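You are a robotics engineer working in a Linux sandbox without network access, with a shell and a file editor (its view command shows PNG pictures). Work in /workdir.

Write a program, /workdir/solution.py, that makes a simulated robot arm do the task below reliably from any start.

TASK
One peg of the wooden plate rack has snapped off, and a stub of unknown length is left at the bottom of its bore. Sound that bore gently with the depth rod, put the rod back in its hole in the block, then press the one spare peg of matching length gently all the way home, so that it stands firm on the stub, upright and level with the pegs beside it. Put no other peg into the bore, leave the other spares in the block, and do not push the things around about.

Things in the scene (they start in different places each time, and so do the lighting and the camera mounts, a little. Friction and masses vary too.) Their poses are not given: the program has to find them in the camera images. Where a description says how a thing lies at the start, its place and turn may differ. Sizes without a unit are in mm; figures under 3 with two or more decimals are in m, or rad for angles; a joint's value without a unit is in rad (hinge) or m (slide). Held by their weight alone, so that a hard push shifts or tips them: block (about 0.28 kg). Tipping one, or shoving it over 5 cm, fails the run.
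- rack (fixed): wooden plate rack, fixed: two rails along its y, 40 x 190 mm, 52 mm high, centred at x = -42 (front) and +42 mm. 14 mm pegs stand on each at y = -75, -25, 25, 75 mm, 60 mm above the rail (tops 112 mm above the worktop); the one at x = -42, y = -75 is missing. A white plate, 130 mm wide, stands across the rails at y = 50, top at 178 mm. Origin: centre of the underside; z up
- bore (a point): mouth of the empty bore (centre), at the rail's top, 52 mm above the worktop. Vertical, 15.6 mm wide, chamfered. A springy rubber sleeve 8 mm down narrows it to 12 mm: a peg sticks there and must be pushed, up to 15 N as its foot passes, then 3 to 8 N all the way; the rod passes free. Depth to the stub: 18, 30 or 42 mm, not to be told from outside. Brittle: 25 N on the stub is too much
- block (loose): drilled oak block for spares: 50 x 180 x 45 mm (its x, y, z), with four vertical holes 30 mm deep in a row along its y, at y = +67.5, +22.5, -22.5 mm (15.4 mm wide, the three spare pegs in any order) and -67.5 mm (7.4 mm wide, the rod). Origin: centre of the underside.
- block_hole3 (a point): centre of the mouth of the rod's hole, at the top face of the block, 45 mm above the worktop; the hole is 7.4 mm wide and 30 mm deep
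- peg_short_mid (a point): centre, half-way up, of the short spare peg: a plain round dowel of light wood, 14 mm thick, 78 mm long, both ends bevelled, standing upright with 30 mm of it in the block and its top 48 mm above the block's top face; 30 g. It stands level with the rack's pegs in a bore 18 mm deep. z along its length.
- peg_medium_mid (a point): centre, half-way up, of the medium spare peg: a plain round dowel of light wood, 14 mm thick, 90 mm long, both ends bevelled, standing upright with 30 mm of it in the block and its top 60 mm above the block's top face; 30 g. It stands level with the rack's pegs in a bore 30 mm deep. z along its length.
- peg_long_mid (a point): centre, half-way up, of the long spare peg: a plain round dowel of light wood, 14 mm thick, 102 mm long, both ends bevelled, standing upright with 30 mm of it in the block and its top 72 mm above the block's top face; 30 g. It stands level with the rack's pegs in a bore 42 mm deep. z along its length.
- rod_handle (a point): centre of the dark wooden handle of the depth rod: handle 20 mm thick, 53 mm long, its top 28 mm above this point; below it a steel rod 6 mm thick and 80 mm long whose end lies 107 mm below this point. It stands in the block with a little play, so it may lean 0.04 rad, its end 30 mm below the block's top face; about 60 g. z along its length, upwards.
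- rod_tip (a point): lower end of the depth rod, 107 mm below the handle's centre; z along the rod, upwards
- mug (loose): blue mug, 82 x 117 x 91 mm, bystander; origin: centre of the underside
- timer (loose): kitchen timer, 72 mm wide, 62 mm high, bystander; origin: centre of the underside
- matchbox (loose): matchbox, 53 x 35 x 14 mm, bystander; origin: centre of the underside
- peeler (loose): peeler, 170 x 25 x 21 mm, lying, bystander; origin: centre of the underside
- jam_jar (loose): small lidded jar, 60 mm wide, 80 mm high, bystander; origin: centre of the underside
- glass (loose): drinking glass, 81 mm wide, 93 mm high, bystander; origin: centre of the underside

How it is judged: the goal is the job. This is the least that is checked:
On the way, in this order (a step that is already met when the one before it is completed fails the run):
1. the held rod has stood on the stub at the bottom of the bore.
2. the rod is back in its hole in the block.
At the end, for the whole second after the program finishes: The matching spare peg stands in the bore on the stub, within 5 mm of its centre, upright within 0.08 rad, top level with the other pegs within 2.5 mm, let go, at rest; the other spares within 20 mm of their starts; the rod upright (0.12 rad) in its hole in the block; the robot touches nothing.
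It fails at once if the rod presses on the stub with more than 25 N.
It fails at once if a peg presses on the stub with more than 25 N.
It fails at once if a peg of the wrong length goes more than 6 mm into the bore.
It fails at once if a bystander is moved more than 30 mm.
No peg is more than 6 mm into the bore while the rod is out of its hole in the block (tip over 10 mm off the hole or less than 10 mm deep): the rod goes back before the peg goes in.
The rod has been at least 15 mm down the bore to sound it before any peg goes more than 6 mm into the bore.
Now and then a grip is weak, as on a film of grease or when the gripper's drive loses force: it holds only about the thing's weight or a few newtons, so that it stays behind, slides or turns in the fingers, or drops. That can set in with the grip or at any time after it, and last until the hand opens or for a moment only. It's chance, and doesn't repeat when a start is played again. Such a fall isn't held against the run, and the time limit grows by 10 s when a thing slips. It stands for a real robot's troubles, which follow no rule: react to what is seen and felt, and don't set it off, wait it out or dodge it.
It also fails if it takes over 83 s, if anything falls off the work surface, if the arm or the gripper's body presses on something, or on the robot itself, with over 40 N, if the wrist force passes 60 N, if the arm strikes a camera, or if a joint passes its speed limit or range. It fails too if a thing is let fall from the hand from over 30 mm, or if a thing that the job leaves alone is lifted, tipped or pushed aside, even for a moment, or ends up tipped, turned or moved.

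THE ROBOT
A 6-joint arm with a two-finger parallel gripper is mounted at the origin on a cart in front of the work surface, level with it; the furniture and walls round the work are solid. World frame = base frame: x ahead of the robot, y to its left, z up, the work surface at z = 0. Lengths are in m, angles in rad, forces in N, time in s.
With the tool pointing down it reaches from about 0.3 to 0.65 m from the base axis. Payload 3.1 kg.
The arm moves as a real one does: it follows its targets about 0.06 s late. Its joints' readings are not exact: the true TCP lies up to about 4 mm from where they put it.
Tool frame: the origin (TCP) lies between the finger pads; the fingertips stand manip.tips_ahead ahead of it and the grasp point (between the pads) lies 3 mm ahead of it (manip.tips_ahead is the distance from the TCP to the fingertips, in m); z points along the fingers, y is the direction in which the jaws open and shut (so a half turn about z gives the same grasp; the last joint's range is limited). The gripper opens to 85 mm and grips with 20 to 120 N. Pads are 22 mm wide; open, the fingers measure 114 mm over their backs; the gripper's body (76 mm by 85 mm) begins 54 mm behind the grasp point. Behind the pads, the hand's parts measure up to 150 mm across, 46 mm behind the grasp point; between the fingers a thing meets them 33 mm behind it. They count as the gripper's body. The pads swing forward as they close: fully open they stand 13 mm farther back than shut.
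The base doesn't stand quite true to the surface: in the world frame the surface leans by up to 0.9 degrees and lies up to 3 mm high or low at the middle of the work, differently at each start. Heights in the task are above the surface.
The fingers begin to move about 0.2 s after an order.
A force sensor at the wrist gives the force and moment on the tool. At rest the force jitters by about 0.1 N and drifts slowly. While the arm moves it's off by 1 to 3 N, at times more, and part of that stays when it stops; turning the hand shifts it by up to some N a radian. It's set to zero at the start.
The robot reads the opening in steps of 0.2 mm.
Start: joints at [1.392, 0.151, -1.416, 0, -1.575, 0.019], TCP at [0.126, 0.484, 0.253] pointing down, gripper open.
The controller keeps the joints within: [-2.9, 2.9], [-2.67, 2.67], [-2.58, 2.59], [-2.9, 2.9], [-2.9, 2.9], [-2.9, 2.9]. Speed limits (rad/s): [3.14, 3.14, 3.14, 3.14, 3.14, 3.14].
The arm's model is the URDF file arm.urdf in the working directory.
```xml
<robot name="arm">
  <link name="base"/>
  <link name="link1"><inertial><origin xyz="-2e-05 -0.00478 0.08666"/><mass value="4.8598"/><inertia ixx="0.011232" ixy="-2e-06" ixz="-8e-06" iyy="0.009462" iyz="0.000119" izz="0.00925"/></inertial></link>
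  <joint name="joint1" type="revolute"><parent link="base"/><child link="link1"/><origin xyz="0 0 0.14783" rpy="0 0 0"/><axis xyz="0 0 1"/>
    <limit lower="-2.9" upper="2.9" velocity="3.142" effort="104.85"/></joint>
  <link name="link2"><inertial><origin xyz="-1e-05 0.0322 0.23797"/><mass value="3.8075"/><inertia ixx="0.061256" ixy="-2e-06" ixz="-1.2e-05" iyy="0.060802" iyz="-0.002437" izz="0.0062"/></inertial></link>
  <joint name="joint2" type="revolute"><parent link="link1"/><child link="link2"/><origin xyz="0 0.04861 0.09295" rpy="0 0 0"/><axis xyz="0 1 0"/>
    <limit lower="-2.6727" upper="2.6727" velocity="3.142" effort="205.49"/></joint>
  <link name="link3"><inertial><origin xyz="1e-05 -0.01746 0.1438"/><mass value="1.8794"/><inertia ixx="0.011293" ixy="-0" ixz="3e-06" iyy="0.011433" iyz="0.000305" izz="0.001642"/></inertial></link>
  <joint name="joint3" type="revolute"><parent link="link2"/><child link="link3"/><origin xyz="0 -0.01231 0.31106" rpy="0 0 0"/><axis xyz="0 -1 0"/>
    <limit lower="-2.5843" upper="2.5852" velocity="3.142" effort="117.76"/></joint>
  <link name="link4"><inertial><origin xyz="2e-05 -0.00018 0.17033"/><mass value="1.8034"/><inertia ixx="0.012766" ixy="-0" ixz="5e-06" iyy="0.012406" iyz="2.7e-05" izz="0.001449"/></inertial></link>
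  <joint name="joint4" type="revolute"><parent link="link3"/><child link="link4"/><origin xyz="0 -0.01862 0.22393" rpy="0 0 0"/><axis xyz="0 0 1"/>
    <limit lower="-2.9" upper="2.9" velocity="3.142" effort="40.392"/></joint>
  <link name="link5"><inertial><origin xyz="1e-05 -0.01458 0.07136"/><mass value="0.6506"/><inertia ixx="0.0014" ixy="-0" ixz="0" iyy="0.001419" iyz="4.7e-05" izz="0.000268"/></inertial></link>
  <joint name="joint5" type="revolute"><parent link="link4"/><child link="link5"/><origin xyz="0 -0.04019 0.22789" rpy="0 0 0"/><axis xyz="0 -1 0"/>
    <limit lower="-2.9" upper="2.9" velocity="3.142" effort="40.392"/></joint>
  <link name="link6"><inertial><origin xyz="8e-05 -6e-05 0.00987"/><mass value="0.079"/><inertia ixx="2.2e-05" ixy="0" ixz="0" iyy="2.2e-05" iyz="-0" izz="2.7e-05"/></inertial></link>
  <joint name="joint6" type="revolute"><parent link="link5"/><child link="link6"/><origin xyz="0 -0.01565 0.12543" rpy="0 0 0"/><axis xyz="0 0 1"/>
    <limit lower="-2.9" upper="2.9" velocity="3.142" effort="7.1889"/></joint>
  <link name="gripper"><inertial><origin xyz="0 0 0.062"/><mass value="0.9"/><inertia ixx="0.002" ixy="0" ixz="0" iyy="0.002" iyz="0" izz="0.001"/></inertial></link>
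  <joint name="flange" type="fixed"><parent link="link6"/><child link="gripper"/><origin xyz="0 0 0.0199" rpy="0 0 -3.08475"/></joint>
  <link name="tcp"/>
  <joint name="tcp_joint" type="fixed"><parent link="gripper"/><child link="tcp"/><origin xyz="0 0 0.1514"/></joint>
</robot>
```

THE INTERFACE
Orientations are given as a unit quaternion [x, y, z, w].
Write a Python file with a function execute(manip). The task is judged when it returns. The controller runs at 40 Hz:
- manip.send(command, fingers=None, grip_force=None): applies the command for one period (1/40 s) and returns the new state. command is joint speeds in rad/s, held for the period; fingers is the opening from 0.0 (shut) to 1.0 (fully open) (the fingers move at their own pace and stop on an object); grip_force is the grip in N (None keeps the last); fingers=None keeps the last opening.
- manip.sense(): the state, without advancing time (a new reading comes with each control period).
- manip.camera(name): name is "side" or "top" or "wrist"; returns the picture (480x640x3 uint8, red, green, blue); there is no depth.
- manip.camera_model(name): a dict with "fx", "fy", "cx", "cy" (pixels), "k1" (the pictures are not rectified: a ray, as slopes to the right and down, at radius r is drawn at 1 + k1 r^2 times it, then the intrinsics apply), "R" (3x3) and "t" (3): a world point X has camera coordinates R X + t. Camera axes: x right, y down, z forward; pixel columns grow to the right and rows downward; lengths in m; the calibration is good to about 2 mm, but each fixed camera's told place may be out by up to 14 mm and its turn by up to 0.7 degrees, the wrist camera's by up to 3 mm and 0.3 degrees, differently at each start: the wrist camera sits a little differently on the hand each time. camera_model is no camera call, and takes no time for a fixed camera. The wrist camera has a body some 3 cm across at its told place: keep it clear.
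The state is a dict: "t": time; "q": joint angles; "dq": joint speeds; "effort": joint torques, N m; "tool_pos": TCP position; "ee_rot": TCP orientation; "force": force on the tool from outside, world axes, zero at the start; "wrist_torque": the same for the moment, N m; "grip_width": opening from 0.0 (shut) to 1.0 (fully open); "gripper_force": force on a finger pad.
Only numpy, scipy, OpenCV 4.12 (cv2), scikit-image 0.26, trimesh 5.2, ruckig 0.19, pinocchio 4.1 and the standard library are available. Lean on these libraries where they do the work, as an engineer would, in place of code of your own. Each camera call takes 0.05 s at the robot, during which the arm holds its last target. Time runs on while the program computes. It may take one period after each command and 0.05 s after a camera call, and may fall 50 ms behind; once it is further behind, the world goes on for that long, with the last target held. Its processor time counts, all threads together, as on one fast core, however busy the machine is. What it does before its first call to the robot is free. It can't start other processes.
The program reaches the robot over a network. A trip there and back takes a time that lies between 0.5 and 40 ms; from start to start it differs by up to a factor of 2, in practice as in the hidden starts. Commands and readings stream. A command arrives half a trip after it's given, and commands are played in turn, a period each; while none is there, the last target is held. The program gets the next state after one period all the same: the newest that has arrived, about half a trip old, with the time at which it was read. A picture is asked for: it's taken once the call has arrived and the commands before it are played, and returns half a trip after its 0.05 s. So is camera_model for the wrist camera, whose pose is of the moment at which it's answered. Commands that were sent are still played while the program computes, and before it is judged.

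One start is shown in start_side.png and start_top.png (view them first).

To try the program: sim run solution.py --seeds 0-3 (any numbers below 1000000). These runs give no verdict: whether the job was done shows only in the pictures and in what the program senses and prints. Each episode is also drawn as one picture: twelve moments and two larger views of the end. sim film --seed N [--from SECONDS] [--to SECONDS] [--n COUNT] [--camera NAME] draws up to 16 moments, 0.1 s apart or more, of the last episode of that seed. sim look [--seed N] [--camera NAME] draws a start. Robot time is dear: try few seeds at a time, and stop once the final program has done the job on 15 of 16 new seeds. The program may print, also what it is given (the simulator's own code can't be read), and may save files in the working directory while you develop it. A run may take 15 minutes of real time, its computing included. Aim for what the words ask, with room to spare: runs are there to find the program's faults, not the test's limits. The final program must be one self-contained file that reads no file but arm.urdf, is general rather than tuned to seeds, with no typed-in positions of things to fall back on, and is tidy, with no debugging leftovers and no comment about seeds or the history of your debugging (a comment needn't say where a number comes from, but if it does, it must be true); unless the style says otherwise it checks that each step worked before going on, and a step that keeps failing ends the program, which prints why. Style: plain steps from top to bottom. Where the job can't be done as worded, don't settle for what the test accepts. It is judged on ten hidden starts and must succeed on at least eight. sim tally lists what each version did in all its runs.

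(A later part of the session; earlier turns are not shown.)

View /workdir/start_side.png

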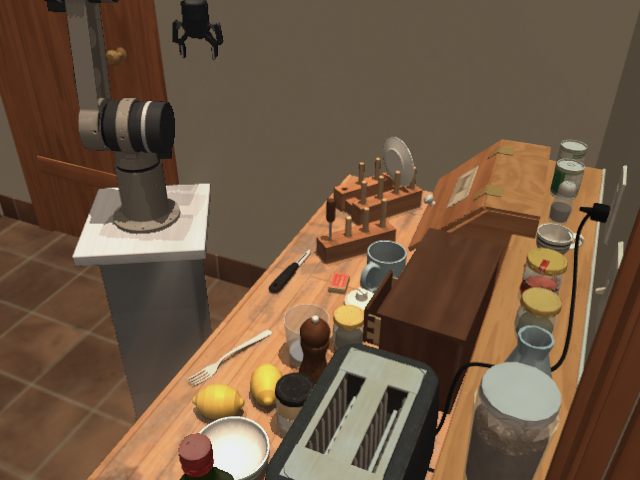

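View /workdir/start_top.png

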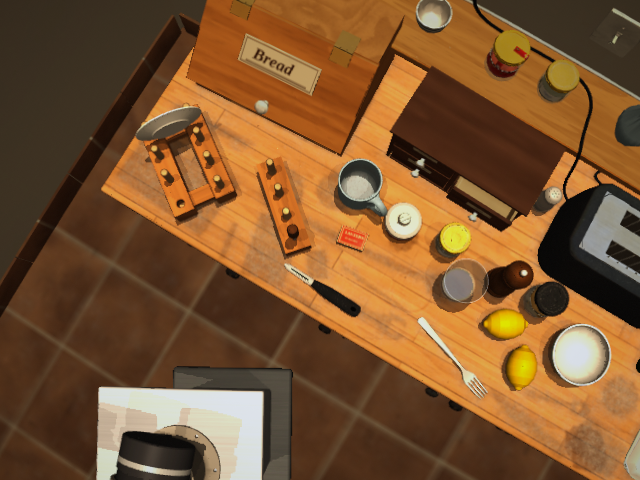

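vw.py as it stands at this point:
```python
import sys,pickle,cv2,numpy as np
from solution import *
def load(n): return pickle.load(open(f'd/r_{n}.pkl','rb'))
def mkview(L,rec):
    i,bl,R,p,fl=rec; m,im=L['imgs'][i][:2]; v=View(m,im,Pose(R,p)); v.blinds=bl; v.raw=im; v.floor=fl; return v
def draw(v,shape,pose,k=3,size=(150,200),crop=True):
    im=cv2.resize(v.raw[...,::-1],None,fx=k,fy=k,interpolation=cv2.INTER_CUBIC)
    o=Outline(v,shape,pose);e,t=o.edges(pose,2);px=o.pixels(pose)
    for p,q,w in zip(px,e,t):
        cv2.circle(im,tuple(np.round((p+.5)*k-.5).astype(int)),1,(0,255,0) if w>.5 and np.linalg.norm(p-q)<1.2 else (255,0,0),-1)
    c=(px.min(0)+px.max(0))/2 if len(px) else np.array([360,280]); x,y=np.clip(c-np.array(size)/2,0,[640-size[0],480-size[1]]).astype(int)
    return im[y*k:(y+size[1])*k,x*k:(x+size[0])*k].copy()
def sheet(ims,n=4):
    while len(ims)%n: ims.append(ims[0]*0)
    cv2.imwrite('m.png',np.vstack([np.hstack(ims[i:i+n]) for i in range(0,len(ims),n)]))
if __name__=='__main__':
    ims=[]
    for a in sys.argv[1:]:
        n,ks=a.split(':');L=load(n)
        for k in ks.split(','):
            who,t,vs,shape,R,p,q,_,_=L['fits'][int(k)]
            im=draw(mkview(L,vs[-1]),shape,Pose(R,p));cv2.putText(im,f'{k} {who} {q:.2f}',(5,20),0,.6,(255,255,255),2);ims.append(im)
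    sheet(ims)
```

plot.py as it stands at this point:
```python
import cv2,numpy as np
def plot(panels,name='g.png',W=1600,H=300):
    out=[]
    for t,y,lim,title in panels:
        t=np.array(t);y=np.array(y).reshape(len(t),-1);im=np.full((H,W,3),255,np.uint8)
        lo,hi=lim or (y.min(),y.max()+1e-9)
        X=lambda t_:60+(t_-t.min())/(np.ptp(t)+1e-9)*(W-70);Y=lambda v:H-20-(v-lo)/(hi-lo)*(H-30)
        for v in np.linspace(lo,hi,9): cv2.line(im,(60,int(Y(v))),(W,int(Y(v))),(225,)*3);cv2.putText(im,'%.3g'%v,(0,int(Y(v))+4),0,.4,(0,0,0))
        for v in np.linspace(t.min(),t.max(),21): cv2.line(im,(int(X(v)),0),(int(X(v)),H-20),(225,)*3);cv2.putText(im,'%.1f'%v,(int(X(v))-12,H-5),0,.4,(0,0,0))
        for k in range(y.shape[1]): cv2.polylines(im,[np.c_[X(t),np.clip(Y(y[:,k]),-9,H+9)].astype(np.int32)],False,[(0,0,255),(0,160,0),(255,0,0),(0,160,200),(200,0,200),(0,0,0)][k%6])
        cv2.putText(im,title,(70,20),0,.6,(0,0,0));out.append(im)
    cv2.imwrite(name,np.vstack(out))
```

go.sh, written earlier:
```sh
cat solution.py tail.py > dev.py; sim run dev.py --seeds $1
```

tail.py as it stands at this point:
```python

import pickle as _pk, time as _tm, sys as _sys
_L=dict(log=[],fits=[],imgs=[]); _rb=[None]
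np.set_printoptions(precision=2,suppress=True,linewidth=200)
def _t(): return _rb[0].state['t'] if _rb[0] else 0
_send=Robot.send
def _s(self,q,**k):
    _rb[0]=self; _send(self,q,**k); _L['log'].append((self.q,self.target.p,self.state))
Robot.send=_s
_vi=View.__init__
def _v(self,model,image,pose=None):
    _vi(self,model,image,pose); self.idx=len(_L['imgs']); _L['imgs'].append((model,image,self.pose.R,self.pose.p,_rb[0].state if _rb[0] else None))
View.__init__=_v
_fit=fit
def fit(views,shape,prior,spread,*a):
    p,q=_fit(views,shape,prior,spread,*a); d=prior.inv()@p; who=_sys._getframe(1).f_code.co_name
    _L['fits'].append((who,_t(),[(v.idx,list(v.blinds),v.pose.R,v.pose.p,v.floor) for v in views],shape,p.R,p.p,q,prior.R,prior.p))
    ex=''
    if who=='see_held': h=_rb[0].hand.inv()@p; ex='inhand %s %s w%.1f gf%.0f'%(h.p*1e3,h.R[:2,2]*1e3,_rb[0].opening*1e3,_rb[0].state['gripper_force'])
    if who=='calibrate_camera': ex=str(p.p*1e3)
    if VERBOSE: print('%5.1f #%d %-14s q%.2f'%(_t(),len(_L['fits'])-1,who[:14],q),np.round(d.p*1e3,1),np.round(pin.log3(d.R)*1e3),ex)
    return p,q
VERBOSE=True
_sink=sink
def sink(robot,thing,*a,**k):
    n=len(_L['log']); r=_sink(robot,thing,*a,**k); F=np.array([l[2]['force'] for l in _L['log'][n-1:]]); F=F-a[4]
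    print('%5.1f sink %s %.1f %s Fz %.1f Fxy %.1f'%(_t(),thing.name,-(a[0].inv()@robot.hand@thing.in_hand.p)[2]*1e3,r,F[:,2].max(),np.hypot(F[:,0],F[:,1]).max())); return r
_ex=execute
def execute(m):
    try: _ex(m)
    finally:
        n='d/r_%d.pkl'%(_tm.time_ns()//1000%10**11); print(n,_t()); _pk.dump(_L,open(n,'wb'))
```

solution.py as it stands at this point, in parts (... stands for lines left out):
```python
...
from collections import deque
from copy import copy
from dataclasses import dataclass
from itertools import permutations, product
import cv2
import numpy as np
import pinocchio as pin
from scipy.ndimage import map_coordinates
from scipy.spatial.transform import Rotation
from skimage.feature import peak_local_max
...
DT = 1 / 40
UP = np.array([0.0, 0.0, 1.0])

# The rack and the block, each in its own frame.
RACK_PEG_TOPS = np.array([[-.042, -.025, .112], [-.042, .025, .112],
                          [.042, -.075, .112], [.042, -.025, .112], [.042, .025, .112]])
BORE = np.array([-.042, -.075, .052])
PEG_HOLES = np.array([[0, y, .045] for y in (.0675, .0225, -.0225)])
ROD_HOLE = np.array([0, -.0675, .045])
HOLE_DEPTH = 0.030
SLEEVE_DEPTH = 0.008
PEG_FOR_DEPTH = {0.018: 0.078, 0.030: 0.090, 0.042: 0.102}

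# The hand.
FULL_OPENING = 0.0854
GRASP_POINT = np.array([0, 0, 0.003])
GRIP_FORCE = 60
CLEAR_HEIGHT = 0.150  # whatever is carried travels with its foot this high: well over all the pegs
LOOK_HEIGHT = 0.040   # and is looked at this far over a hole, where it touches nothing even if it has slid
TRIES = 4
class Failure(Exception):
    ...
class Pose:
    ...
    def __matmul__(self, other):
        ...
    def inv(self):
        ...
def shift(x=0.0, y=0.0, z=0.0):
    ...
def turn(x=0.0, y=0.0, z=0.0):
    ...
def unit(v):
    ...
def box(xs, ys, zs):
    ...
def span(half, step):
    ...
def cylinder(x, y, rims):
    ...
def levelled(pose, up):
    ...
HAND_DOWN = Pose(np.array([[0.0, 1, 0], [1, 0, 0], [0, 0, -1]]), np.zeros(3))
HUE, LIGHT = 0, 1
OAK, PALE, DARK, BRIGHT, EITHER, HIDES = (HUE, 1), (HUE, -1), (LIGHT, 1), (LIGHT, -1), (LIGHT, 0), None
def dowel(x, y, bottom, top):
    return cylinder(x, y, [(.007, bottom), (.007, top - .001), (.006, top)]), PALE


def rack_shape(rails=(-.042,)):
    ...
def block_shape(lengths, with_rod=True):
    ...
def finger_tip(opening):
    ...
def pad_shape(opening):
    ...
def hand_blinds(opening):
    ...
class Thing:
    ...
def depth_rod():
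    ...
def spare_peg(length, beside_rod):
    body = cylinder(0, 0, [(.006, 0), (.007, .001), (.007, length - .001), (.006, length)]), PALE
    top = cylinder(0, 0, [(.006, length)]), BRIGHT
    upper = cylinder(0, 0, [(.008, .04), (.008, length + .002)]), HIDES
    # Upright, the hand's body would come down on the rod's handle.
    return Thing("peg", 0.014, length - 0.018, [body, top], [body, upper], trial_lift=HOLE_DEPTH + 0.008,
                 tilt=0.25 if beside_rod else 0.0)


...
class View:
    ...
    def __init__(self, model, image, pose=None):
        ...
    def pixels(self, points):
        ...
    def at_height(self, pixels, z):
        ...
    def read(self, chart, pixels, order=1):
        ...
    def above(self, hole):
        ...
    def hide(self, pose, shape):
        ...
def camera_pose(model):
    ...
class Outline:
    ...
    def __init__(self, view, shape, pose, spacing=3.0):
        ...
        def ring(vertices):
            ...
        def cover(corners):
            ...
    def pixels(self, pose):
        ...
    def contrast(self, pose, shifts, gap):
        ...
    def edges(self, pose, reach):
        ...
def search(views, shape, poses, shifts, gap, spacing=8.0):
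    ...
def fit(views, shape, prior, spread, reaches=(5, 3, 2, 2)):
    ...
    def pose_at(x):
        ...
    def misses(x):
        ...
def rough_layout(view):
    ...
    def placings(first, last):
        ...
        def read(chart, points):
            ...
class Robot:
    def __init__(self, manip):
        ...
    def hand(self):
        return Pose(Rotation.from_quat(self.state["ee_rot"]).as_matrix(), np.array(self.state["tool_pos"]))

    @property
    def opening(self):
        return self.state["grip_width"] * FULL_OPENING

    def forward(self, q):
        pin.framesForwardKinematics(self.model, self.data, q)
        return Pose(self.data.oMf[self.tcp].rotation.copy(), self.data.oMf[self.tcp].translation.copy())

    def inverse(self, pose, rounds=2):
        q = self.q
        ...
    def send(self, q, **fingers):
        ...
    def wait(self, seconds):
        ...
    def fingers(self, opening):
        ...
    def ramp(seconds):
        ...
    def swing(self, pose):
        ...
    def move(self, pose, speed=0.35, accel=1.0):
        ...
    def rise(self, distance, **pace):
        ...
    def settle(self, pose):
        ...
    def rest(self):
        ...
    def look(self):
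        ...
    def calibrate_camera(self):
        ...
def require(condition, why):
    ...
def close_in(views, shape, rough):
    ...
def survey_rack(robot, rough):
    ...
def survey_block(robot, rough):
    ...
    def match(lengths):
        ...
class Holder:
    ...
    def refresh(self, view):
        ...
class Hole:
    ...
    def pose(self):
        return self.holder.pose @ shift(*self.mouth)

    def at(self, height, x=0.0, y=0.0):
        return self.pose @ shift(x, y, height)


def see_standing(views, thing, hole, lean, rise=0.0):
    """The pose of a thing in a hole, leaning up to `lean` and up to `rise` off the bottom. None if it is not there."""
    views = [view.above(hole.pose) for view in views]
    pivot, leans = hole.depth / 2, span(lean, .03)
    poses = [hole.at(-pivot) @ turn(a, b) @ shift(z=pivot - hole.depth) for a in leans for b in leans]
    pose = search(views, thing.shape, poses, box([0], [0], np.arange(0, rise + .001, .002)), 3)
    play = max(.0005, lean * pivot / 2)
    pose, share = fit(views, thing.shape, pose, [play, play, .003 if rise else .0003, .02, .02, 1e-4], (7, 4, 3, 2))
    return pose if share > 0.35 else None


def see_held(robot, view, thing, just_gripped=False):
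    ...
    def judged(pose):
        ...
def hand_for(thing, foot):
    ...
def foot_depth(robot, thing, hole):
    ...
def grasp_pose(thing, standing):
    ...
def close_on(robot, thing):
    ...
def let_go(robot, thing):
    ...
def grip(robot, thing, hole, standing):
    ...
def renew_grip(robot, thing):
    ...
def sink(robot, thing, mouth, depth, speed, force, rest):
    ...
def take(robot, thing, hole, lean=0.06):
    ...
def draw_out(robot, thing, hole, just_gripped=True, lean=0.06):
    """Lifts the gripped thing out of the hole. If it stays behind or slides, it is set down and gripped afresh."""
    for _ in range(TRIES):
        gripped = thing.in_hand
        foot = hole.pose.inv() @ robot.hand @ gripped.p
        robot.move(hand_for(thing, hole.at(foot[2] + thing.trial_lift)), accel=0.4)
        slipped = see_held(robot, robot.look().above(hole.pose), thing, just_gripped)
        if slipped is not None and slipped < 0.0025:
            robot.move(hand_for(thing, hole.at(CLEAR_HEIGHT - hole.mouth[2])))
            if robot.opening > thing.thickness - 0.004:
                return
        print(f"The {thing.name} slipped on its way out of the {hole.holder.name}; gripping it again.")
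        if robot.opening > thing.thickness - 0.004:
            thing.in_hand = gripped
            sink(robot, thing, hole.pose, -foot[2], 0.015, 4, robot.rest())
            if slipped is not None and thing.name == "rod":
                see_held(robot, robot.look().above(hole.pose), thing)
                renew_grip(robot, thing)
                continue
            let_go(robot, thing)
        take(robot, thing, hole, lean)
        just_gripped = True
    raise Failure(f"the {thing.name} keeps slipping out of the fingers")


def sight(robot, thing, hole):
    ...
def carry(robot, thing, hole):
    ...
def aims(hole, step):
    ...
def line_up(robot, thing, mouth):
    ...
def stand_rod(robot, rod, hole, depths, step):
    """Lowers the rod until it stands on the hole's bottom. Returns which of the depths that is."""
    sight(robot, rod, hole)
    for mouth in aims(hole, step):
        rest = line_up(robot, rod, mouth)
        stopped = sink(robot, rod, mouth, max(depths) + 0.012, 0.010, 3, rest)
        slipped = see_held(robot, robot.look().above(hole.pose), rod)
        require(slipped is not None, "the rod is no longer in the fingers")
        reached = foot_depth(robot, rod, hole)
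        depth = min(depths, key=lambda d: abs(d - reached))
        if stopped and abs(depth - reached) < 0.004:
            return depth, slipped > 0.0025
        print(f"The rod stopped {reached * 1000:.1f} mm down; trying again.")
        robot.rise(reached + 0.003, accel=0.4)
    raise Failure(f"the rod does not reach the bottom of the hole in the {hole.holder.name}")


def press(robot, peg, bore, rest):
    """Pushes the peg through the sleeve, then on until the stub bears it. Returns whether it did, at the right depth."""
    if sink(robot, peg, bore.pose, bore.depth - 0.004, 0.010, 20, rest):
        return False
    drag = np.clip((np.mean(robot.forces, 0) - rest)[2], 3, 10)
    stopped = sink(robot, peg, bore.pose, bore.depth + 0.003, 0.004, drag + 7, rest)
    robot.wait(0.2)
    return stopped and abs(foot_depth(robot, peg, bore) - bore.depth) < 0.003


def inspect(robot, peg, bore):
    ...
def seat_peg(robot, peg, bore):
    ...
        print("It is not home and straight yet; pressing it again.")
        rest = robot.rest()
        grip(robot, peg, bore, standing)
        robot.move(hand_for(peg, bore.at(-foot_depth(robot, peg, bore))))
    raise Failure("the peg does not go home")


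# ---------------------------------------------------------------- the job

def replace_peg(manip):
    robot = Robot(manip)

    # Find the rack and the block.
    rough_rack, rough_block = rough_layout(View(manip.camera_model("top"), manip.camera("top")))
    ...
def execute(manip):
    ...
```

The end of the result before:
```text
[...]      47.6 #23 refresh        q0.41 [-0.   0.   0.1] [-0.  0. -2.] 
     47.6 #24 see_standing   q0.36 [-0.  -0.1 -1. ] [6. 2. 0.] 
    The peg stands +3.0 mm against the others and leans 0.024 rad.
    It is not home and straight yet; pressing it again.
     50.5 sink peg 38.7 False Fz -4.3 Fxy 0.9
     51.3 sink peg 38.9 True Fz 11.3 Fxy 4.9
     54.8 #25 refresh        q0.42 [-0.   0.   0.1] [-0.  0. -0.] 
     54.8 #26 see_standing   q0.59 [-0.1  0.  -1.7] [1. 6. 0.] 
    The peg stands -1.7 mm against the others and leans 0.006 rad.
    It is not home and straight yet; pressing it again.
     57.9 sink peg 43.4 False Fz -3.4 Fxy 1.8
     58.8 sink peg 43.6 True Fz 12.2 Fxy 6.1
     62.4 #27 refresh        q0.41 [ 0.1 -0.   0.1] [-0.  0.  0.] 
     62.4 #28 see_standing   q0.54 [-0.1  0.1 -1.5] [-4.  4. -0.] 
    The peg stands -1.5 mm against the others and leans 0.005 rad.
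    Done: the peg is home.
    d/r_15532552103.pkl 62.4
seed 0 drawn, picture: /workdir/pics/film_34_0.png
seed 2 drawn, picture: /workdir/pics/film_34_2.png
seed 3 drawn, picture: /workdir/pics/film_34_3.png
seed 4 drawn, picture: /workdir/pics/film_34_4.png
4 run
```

```bash
cd /workdir; cat > t9.py <<'E'
from vw import *
ims=[]
for n,k in (('15527158230',27),('15484194233',24),('15544777844',24),('15532552103',24)):
    L=load(n);who,t,vs,shape,R,p,q,_,_=L['fits'][k]
    for r in vs: ims.append(draw(mkview(L,r),shape,Pose(R,p),k=4,size=(110,140)))
for n,k in (('15527158230',21),('15484194233',21),('15544777844',21),('15532552103',21)):
    L=load(n);who,t,vs,shape,R,p,q,_,_=L['fits'][k]
    for r in vs: ims.append(draw(mkview(L,r),shape,Pose(R,p),k=4,size=(110,140)))
sheet(ims)
from plot import plot
L=load('15527158230')['log'];t=[l[2]['t'] for l in L]
plot([(t,[l[2]['gripper_force'] for l in L],None,'gf'),(t,[l[2]['force'] for l in L],None,'F')])
E
python t9.py
```

View /workdir/m.png

View /workdir/g.png

View /workdir/pics/film_34_2.png

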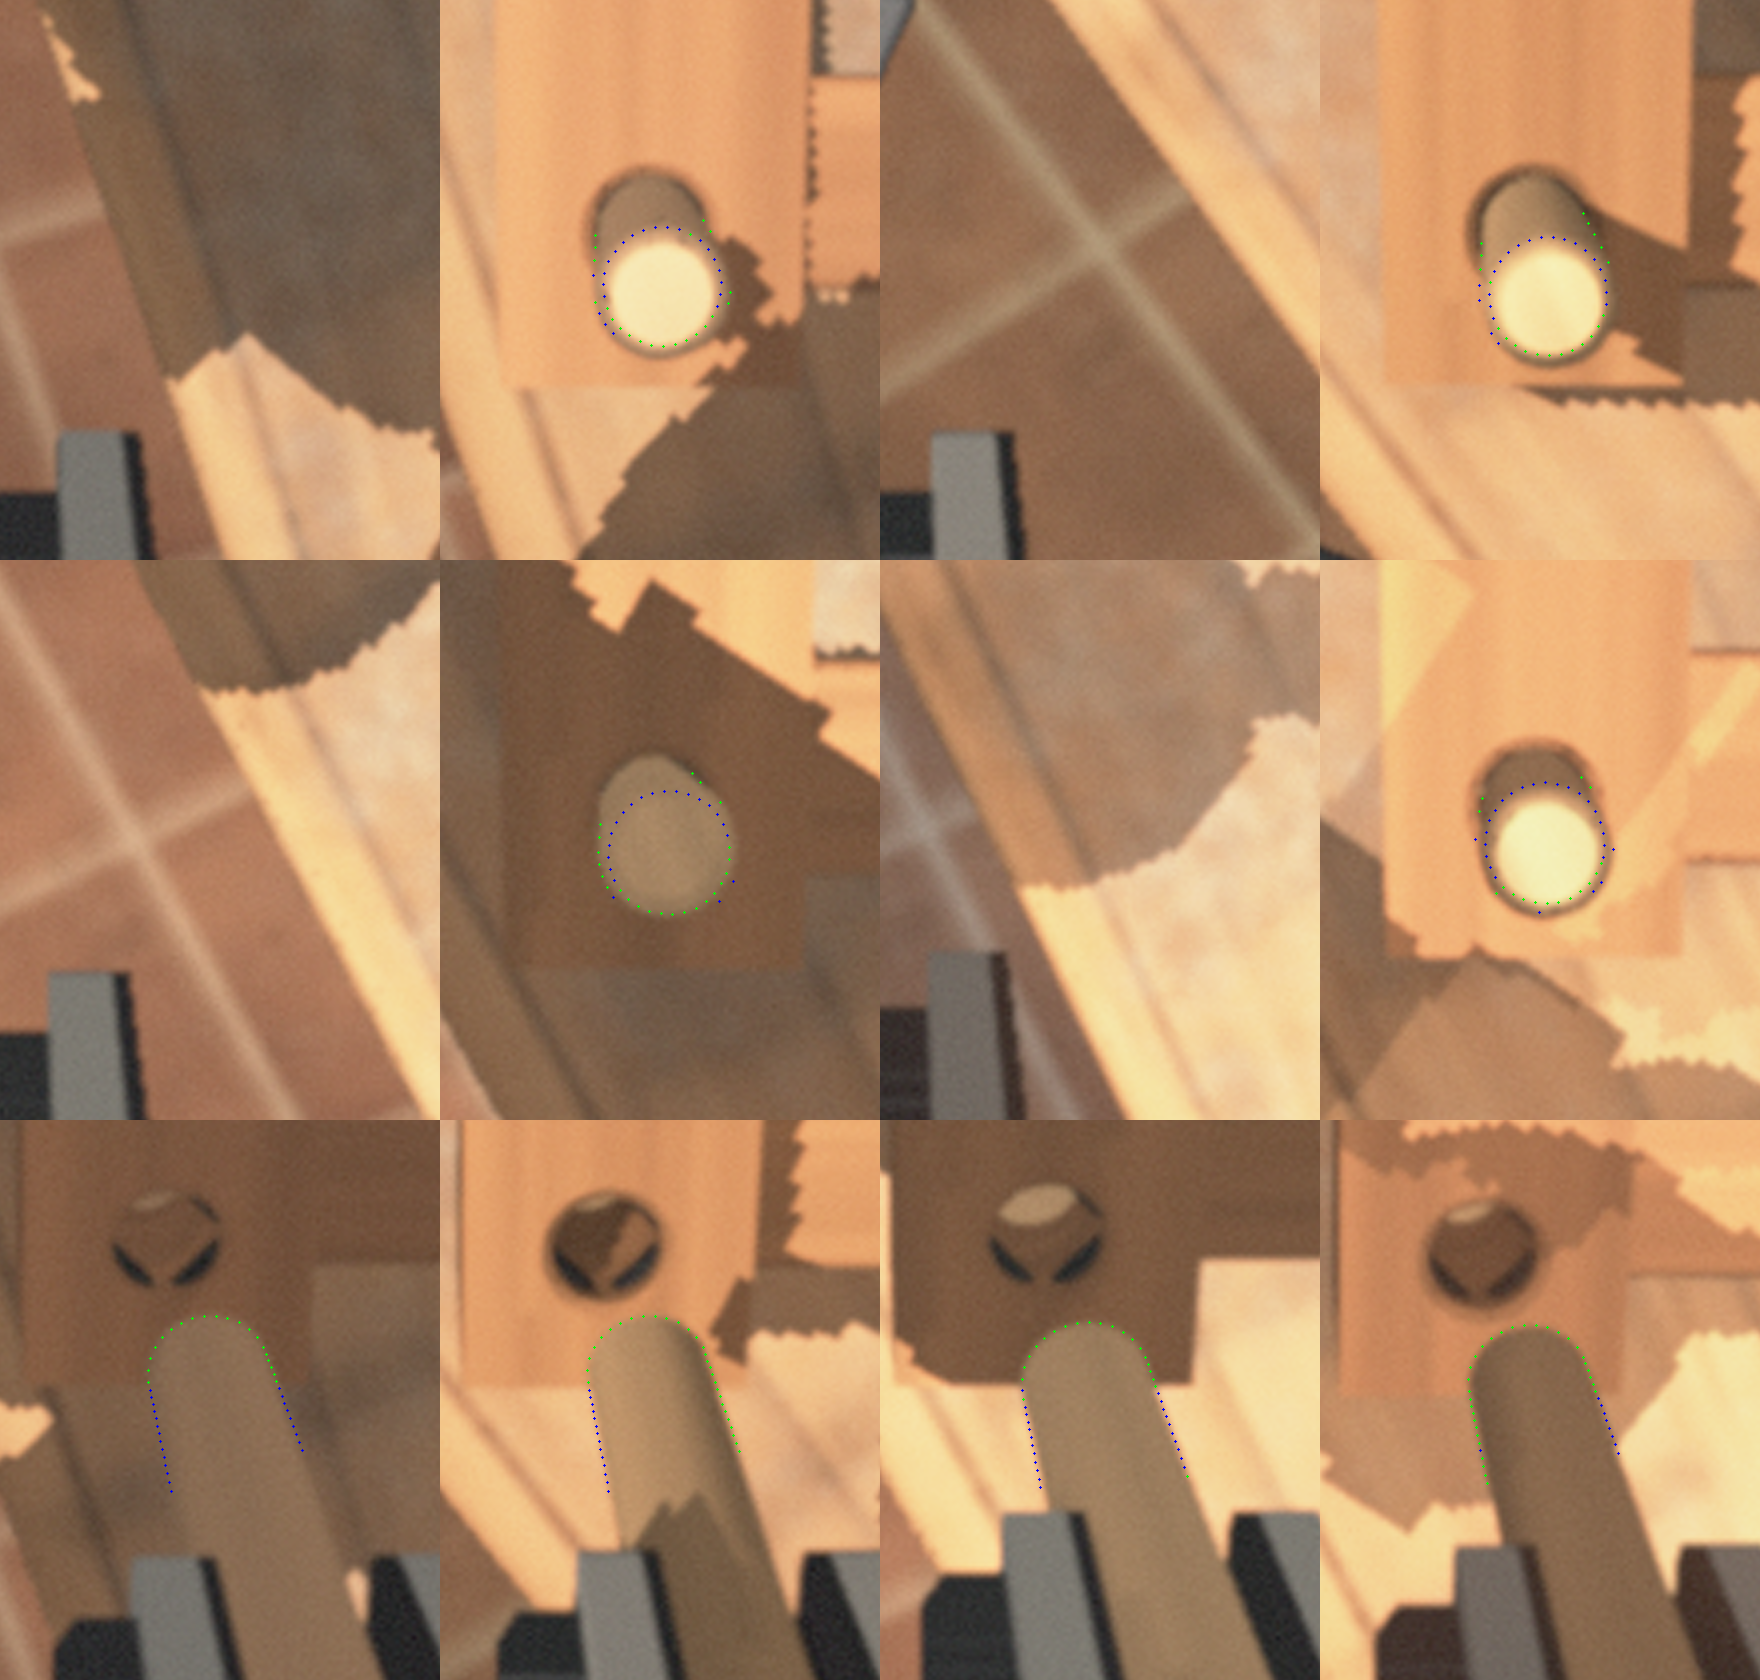

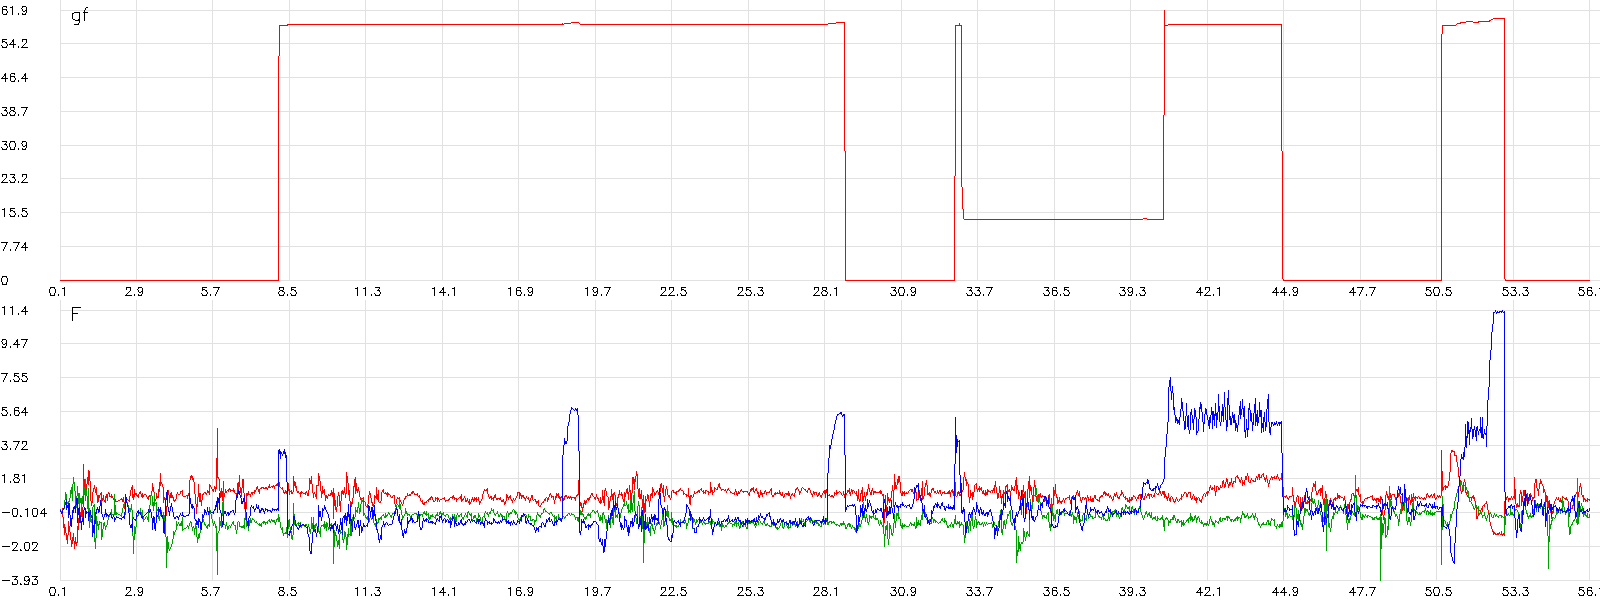

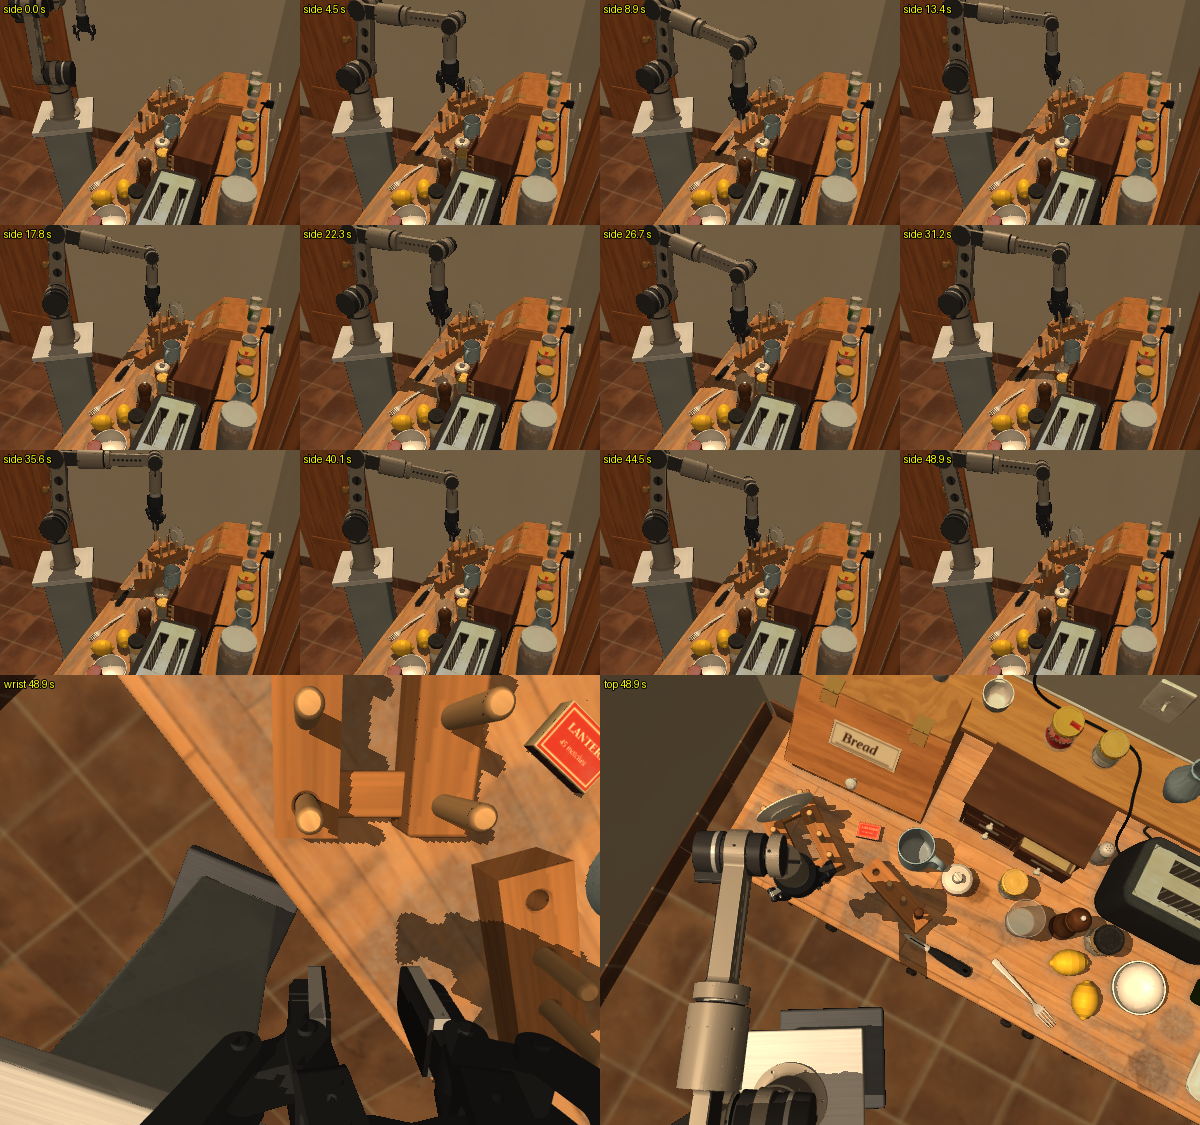

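```bash
cd /workdir; python - <<'E'
s=open('solution.py').read()
def rep(a,b):
    global s
    assert s.count(a)==1,a
    s=s.replace(a,b)
rep("(.007, top - .001), (.006, top)]","(.007, top - .0015), (.0055, top)]")
rep("[(.006, 0), (.007, .001), (.007, length - .001), (.006, length)]","[(.0055, 0), (.007, .0015), (.007, length - .0015), (.0055, length)]")
rep("cylinder(0, 0, [(.006, length)]), BRIGHT","cylinder(0, 0, [(.0055, length)]), BRIGHT")
rep("[(.008, .04), (.008, length + .002)]","[(.008, .03), (.008, length + .002)]")
rep("PEG_HOLES =","PEG_BESIDE_BORE = np.array([-.042, -.025, .052])\nPEG_HOLES =")
rep('''    def forward(self, q):''','''    @property
    def grip_is_firm(self):
        return self.state["gripper_force"] > 0.6 * GRIP_FORCE

    def forward(self, q):''')
rep("if slipped is not None and slipped < 0.0025:","if slipped is not None and slipped < SLIP and robot.grip_is_firm:")
rep("return depth, slipped > 0.0025","return depth, slipped > SLIP or not robot.grip_is_firm")
rep("TRIES = 4","SLIP = 0.0025         # a held thing whose foot has moved this far has slipped\nTRIES = 4")
a=s.index("def press(");b=s.index("# ---------------------------------------------------------------- the job")
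s=s[:a]+'''def enter_bore(robot, peg, bore):
    """Brings the peg's foot through the bore's mouth. Returns the force reading from before it touched."""
    for mouth in aims(bore, 0.002):
        rest = line_up(robot, peg, mouth)
        if not sink(robot, peg, mouth, SLEEVE_DEPTH - 0.003, 0.008, 5, rest):
            return rest
        print("The peg stopped at the mouth of the bore; trying again.")
        robot.rise(foot_depth(robot, peg, bore) + 0.003)
    raise Failure("the peg does not enter the bore")


def press(robot, peg, bore, rest):
    """Pushes the peg through the sleeve, then on until the stub bears it. Returns whether something did."""
    if foot_depth(robot, peg, bore) < SLEEVE_DEPTH + 0.003:
        stuck = sink(robot, peg, bore.pose, SLEEVE_DEPTH + 0.005, 0.008, 19, rest)
        if stuck or (np.mean(robot.forces, 0) - rest)[2] < 2:
            return False
    stopped = sink(robot, peg, bore.pose, bore.depth + 0.008, 0.008, 13, rest)
    robot.wait(0.2)
    return stopped


def inspect(robot, peg, bore):
    """Where the peg stands, and how far its top is above that of the peg beside it, seen from left and right."""
    height = 0.10 + max(bore.depth - SLEEVE_DEPTH, 0.02)
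    robot.rise(bore.pose.p[2] + height - robot.target.p[2])
    views = []
    for x in (0, 0.05):
        robot.move(bore.at(height, x, -0.045) @ turn(x=0.2) @ HAND_DOWN)
        views.append(robot.look())
    standing = see_standing(views, peg, bore, 0.09, (-0.004, bore.depth - 0.004))
    beside = see_standing(views, peg, Hole(bore.holder, PEG_BESIDE_BORE, bore.depth), 0.03, (-0.004, 0.004))
    require(standing, "the peg does not stand in the bore")
    return standing, ((beside or bore.at(-bore.depth)).inv() @ standing.p)[2] if beside is None else (standing.p - beside.p) @ bore.pose.R[:, 2]


def seat_peg(robot, peg, bore):
    rest = enter_bore(robot, peg, bore)
    for _ in range(TRIES):
        firm = press(robot, peg, bore, rest)
        let_go(robot, peg)
        standing, proud = inspect(robot, peg, bore)
        lean = np.linalg.norm(np.cross(standing.R[:, 2], bore.pose.R[:, 2]))
        print(f"The peg stands {proud * 1000:+.1f} mm against its neighbour and leans {lean:.3f} rad.")
        if firm and abs(proud) < 0.002 and lean < 0.055:
            return
        print("It is not firmly home and straight yet; pressing it again.")
        rest = robot.rest()
        grip(robot, peg, bore, standing)
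        robot.move(hand_for(peg, bore.at(-foot_depth(robot, peg, bore))))
    raise Failure("the peg does not go home")


'''+s[b:]
rep('''    return standing, ((beside or bore.at(-bore.depth)).inv() @ standing.p)[2] if beside is None else (standing.p - beside.p) @ bore.pose.R[:, 2]''','''    return standing, (standing.p - (beside or bore.at(-bore.depth)).p) @ bore.pose.R[:, 2]''')
rep("lean, rise=0.0):","lean, lifts=None):")
rep('"""The pose of a thing in a hole, leaning up to `lean` and up to `rise` off the bottom. None if it is not there."""','''"""The pose of a thing that stands in a hole and leans up to `lean`, or None if it is not there.

    It is taken to rest on the bottom, unless `lifts` gives a range of heights above it.
    """''')
rep("np.arange(0, rise + .001, .002)), 3)","np.arange(*lifts, .002) if lifts else [0]), 3, 5)")
rep(".003 if rise else",".005 if lifts else")
open('solution.py','w').write(s)
t=open('tail.py').read()
t=t.replace("if VERBOSE:","if VERBOSE or q<.5 or (who=='see_held' and (_rb[0].state['gripper_force']<50 or spread[1]>.001)) or (who=='see_standing' and len(views)>1):").replace("VERBOSE=True","VERBOSE=False")
t=t.replace("        n='d/r","        G=np.array([l[2]['gripper_force'] for l in _L['log']]); w=np.convolve((G>1)&(G<45),np.ones(4),'same')>3; T=np.array([l[2]['t'] for l in _L['log']]); w.any() and print('WEAK',T[w][[0,-1]],np.median(G[w]))\n        n='d/r")
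open('tail.py','w').write(t)
E
sh go.sh 3-6
```

```text
seed 3: ran (48.12 s, 0.15 s of it while the program computed)
  peaks (forces smoothed over 0.04 s; joint_speed as a share of its limit): {'wrist_N': 13.22, 'joint_speed': 0.48}
  printed:
     17.8 sink rod 30.6 True Fz 3.6 Fxy 0.7
    The bore is 30 mm deep.
     28.0 sink rod 29.5 True Fz 3.6 Fxy 0.6
     39.8 sink peg 5.1 False Fz 0.5 Fxy 0.6
     40.9 sink peg 13.1 False Fz 7.7 Fxy 0.6
     43.5 sink peg 31.5 True Fz 13.4 Fxy 1.3
     46.7 #23 see_standing   q0.55 [ 0.   0.2 -1. ] [ 8.  1. -0.] 
     46.7 #24 see_standing   q0.72 [0.3 0.2 1. ] [-4.  1.  0.] 
    The peg stands -0.0 mm against its neighbour and leans 0.008 rad.
    Done: the peg is home.
    d/r_15718645171.pkl 46.6667
seed 4: ran (56.53 s, 0.38 s of it while the program computed)
  peaks (forces smoothed over 0.04 s; joint_speed as a share of its limit): {'wrist_N': 14.22, 'joint_speed': 0.48}
  printed:
     18.4 sink rod 42.2 True Fz 3.9 Fxy 0.8
    The bore is 42 mm deep.
     27.8 sink rod 30.1 True Fz 4.3 Fxy 0.6
     33.9 #20 see_held       q1.00 [ 0.3  0.1 -0. ] [-0.  0.  0.] inhand [ 0.37 -0.07 86.86] [-0.88  1.6 ] w13.8 gf4
    The peg slipped on its way out of the block; gripping it again.
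     36.7 sink peg 29.9 False Fz 0.8 Fxy 0.8
     46.8 sink peg 5.2 False Fz 0.2 Fxy 0.6
     47.9 sink peg 13.0 False Fz 8.2 Fxy 0.7
     51.8 sink peg 42.4 True Fz 13.7 Fxy 1.8
     55.0 #25 see_standing   q0.61 [0.2 0.3 0.6] [ 1. -0. -0.] 
     55.0 #26 see_standing   q0.67 [0.  0.1 0. ] [-11.   5.  -0.] 
    The peg stands +0.6 mm against its neighbour and leans 0.001 rad.
    Done: the peg is home.
    WEAK [32.92 36.88] 4.495274549117312
    d/r_15745820595.pkl 54.975
seed 5: ran (51.03 s, 0.36 s of it while the program computed)
  peaks (forces smoothed over 0.04 s; joint_speed as a share of its limit): {'wrist_N': 14.53, 'joint_speed': 0.48}
  printed:
     13.0 #6 see_held       q0.93 [ 0.   0.1 -0. ] [ 0. -0.  0.] inhand [  0.15  -0.42 112.24] [-2.18  3.32] w19.6 gf9
     13.9 #8 see_held       q0.90 [0. 0. 0.] [ 1. -0. -0.] inhand [  0.18  -0.39 112.24] [-2.73  3.26] w19.6 gf9
     19.5 sink rod 41.9 True Fz 5.3 Fxy 0.6
    The bore is 42 mm deep.
     29.7 sink rod 30.2 True Fz 4.3 Fxy 1.1
     41.4 sink peg 5.0 False Fz 0.7 Fxy 0.5
     42.5 sink peg 13.1 False Fz 8.4 Fxy 0.6
     46.3 sink peg 41.5 True Fz 14.2 Fxy 2.3
     49.6 #23 see_standing   q0.81 [0.  0.3 1.6] [-1.  3.  0.] 
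     49.6 #24 see_standing   q0.70 [-0.   0.2  0.1] [-4.  4.  0.] 
    The peg stands -0.4 mm against its neighbour and leans 0.003 rad.
    Done: the peg is home.
    WEAK [10.27 19.38] 8.886276005068794
    d/r_15725016161.pkl 49.5667
seed 6: ran (38.73 s, 0.12 s of it while the program computed)
  peaks (forces smoothed over 0.04 s; joint_speed as a share of its limit): {'wrist_N': 5.52, 'joint_speed': 0.47}
  printed:
     18.8 sink rod 41.7 True Fz 3.8 Fxy 0.6
    The bore is 42 mm deep.
     28.6 sink rod 29.7 True Fz 3.8 Fxy 0.6
     37.4 #22 refresh        q0.00 [0. 0. 0.] [-0.  0. -0.] 
    Stopped: the rack is not where it was
    d/r_15699410765.pkl 37.3583
seed 3 drawn, picture: /workdir/pics/film_38_3.png
seed 4 drawn, picture: /workdir/pics/film_38_4.png
seed 5 drawn, picture: /workdir/pics/film_38_5.png
seed 6 drawn, picture: /workdir/pics/film_38_6.png
4 run
```

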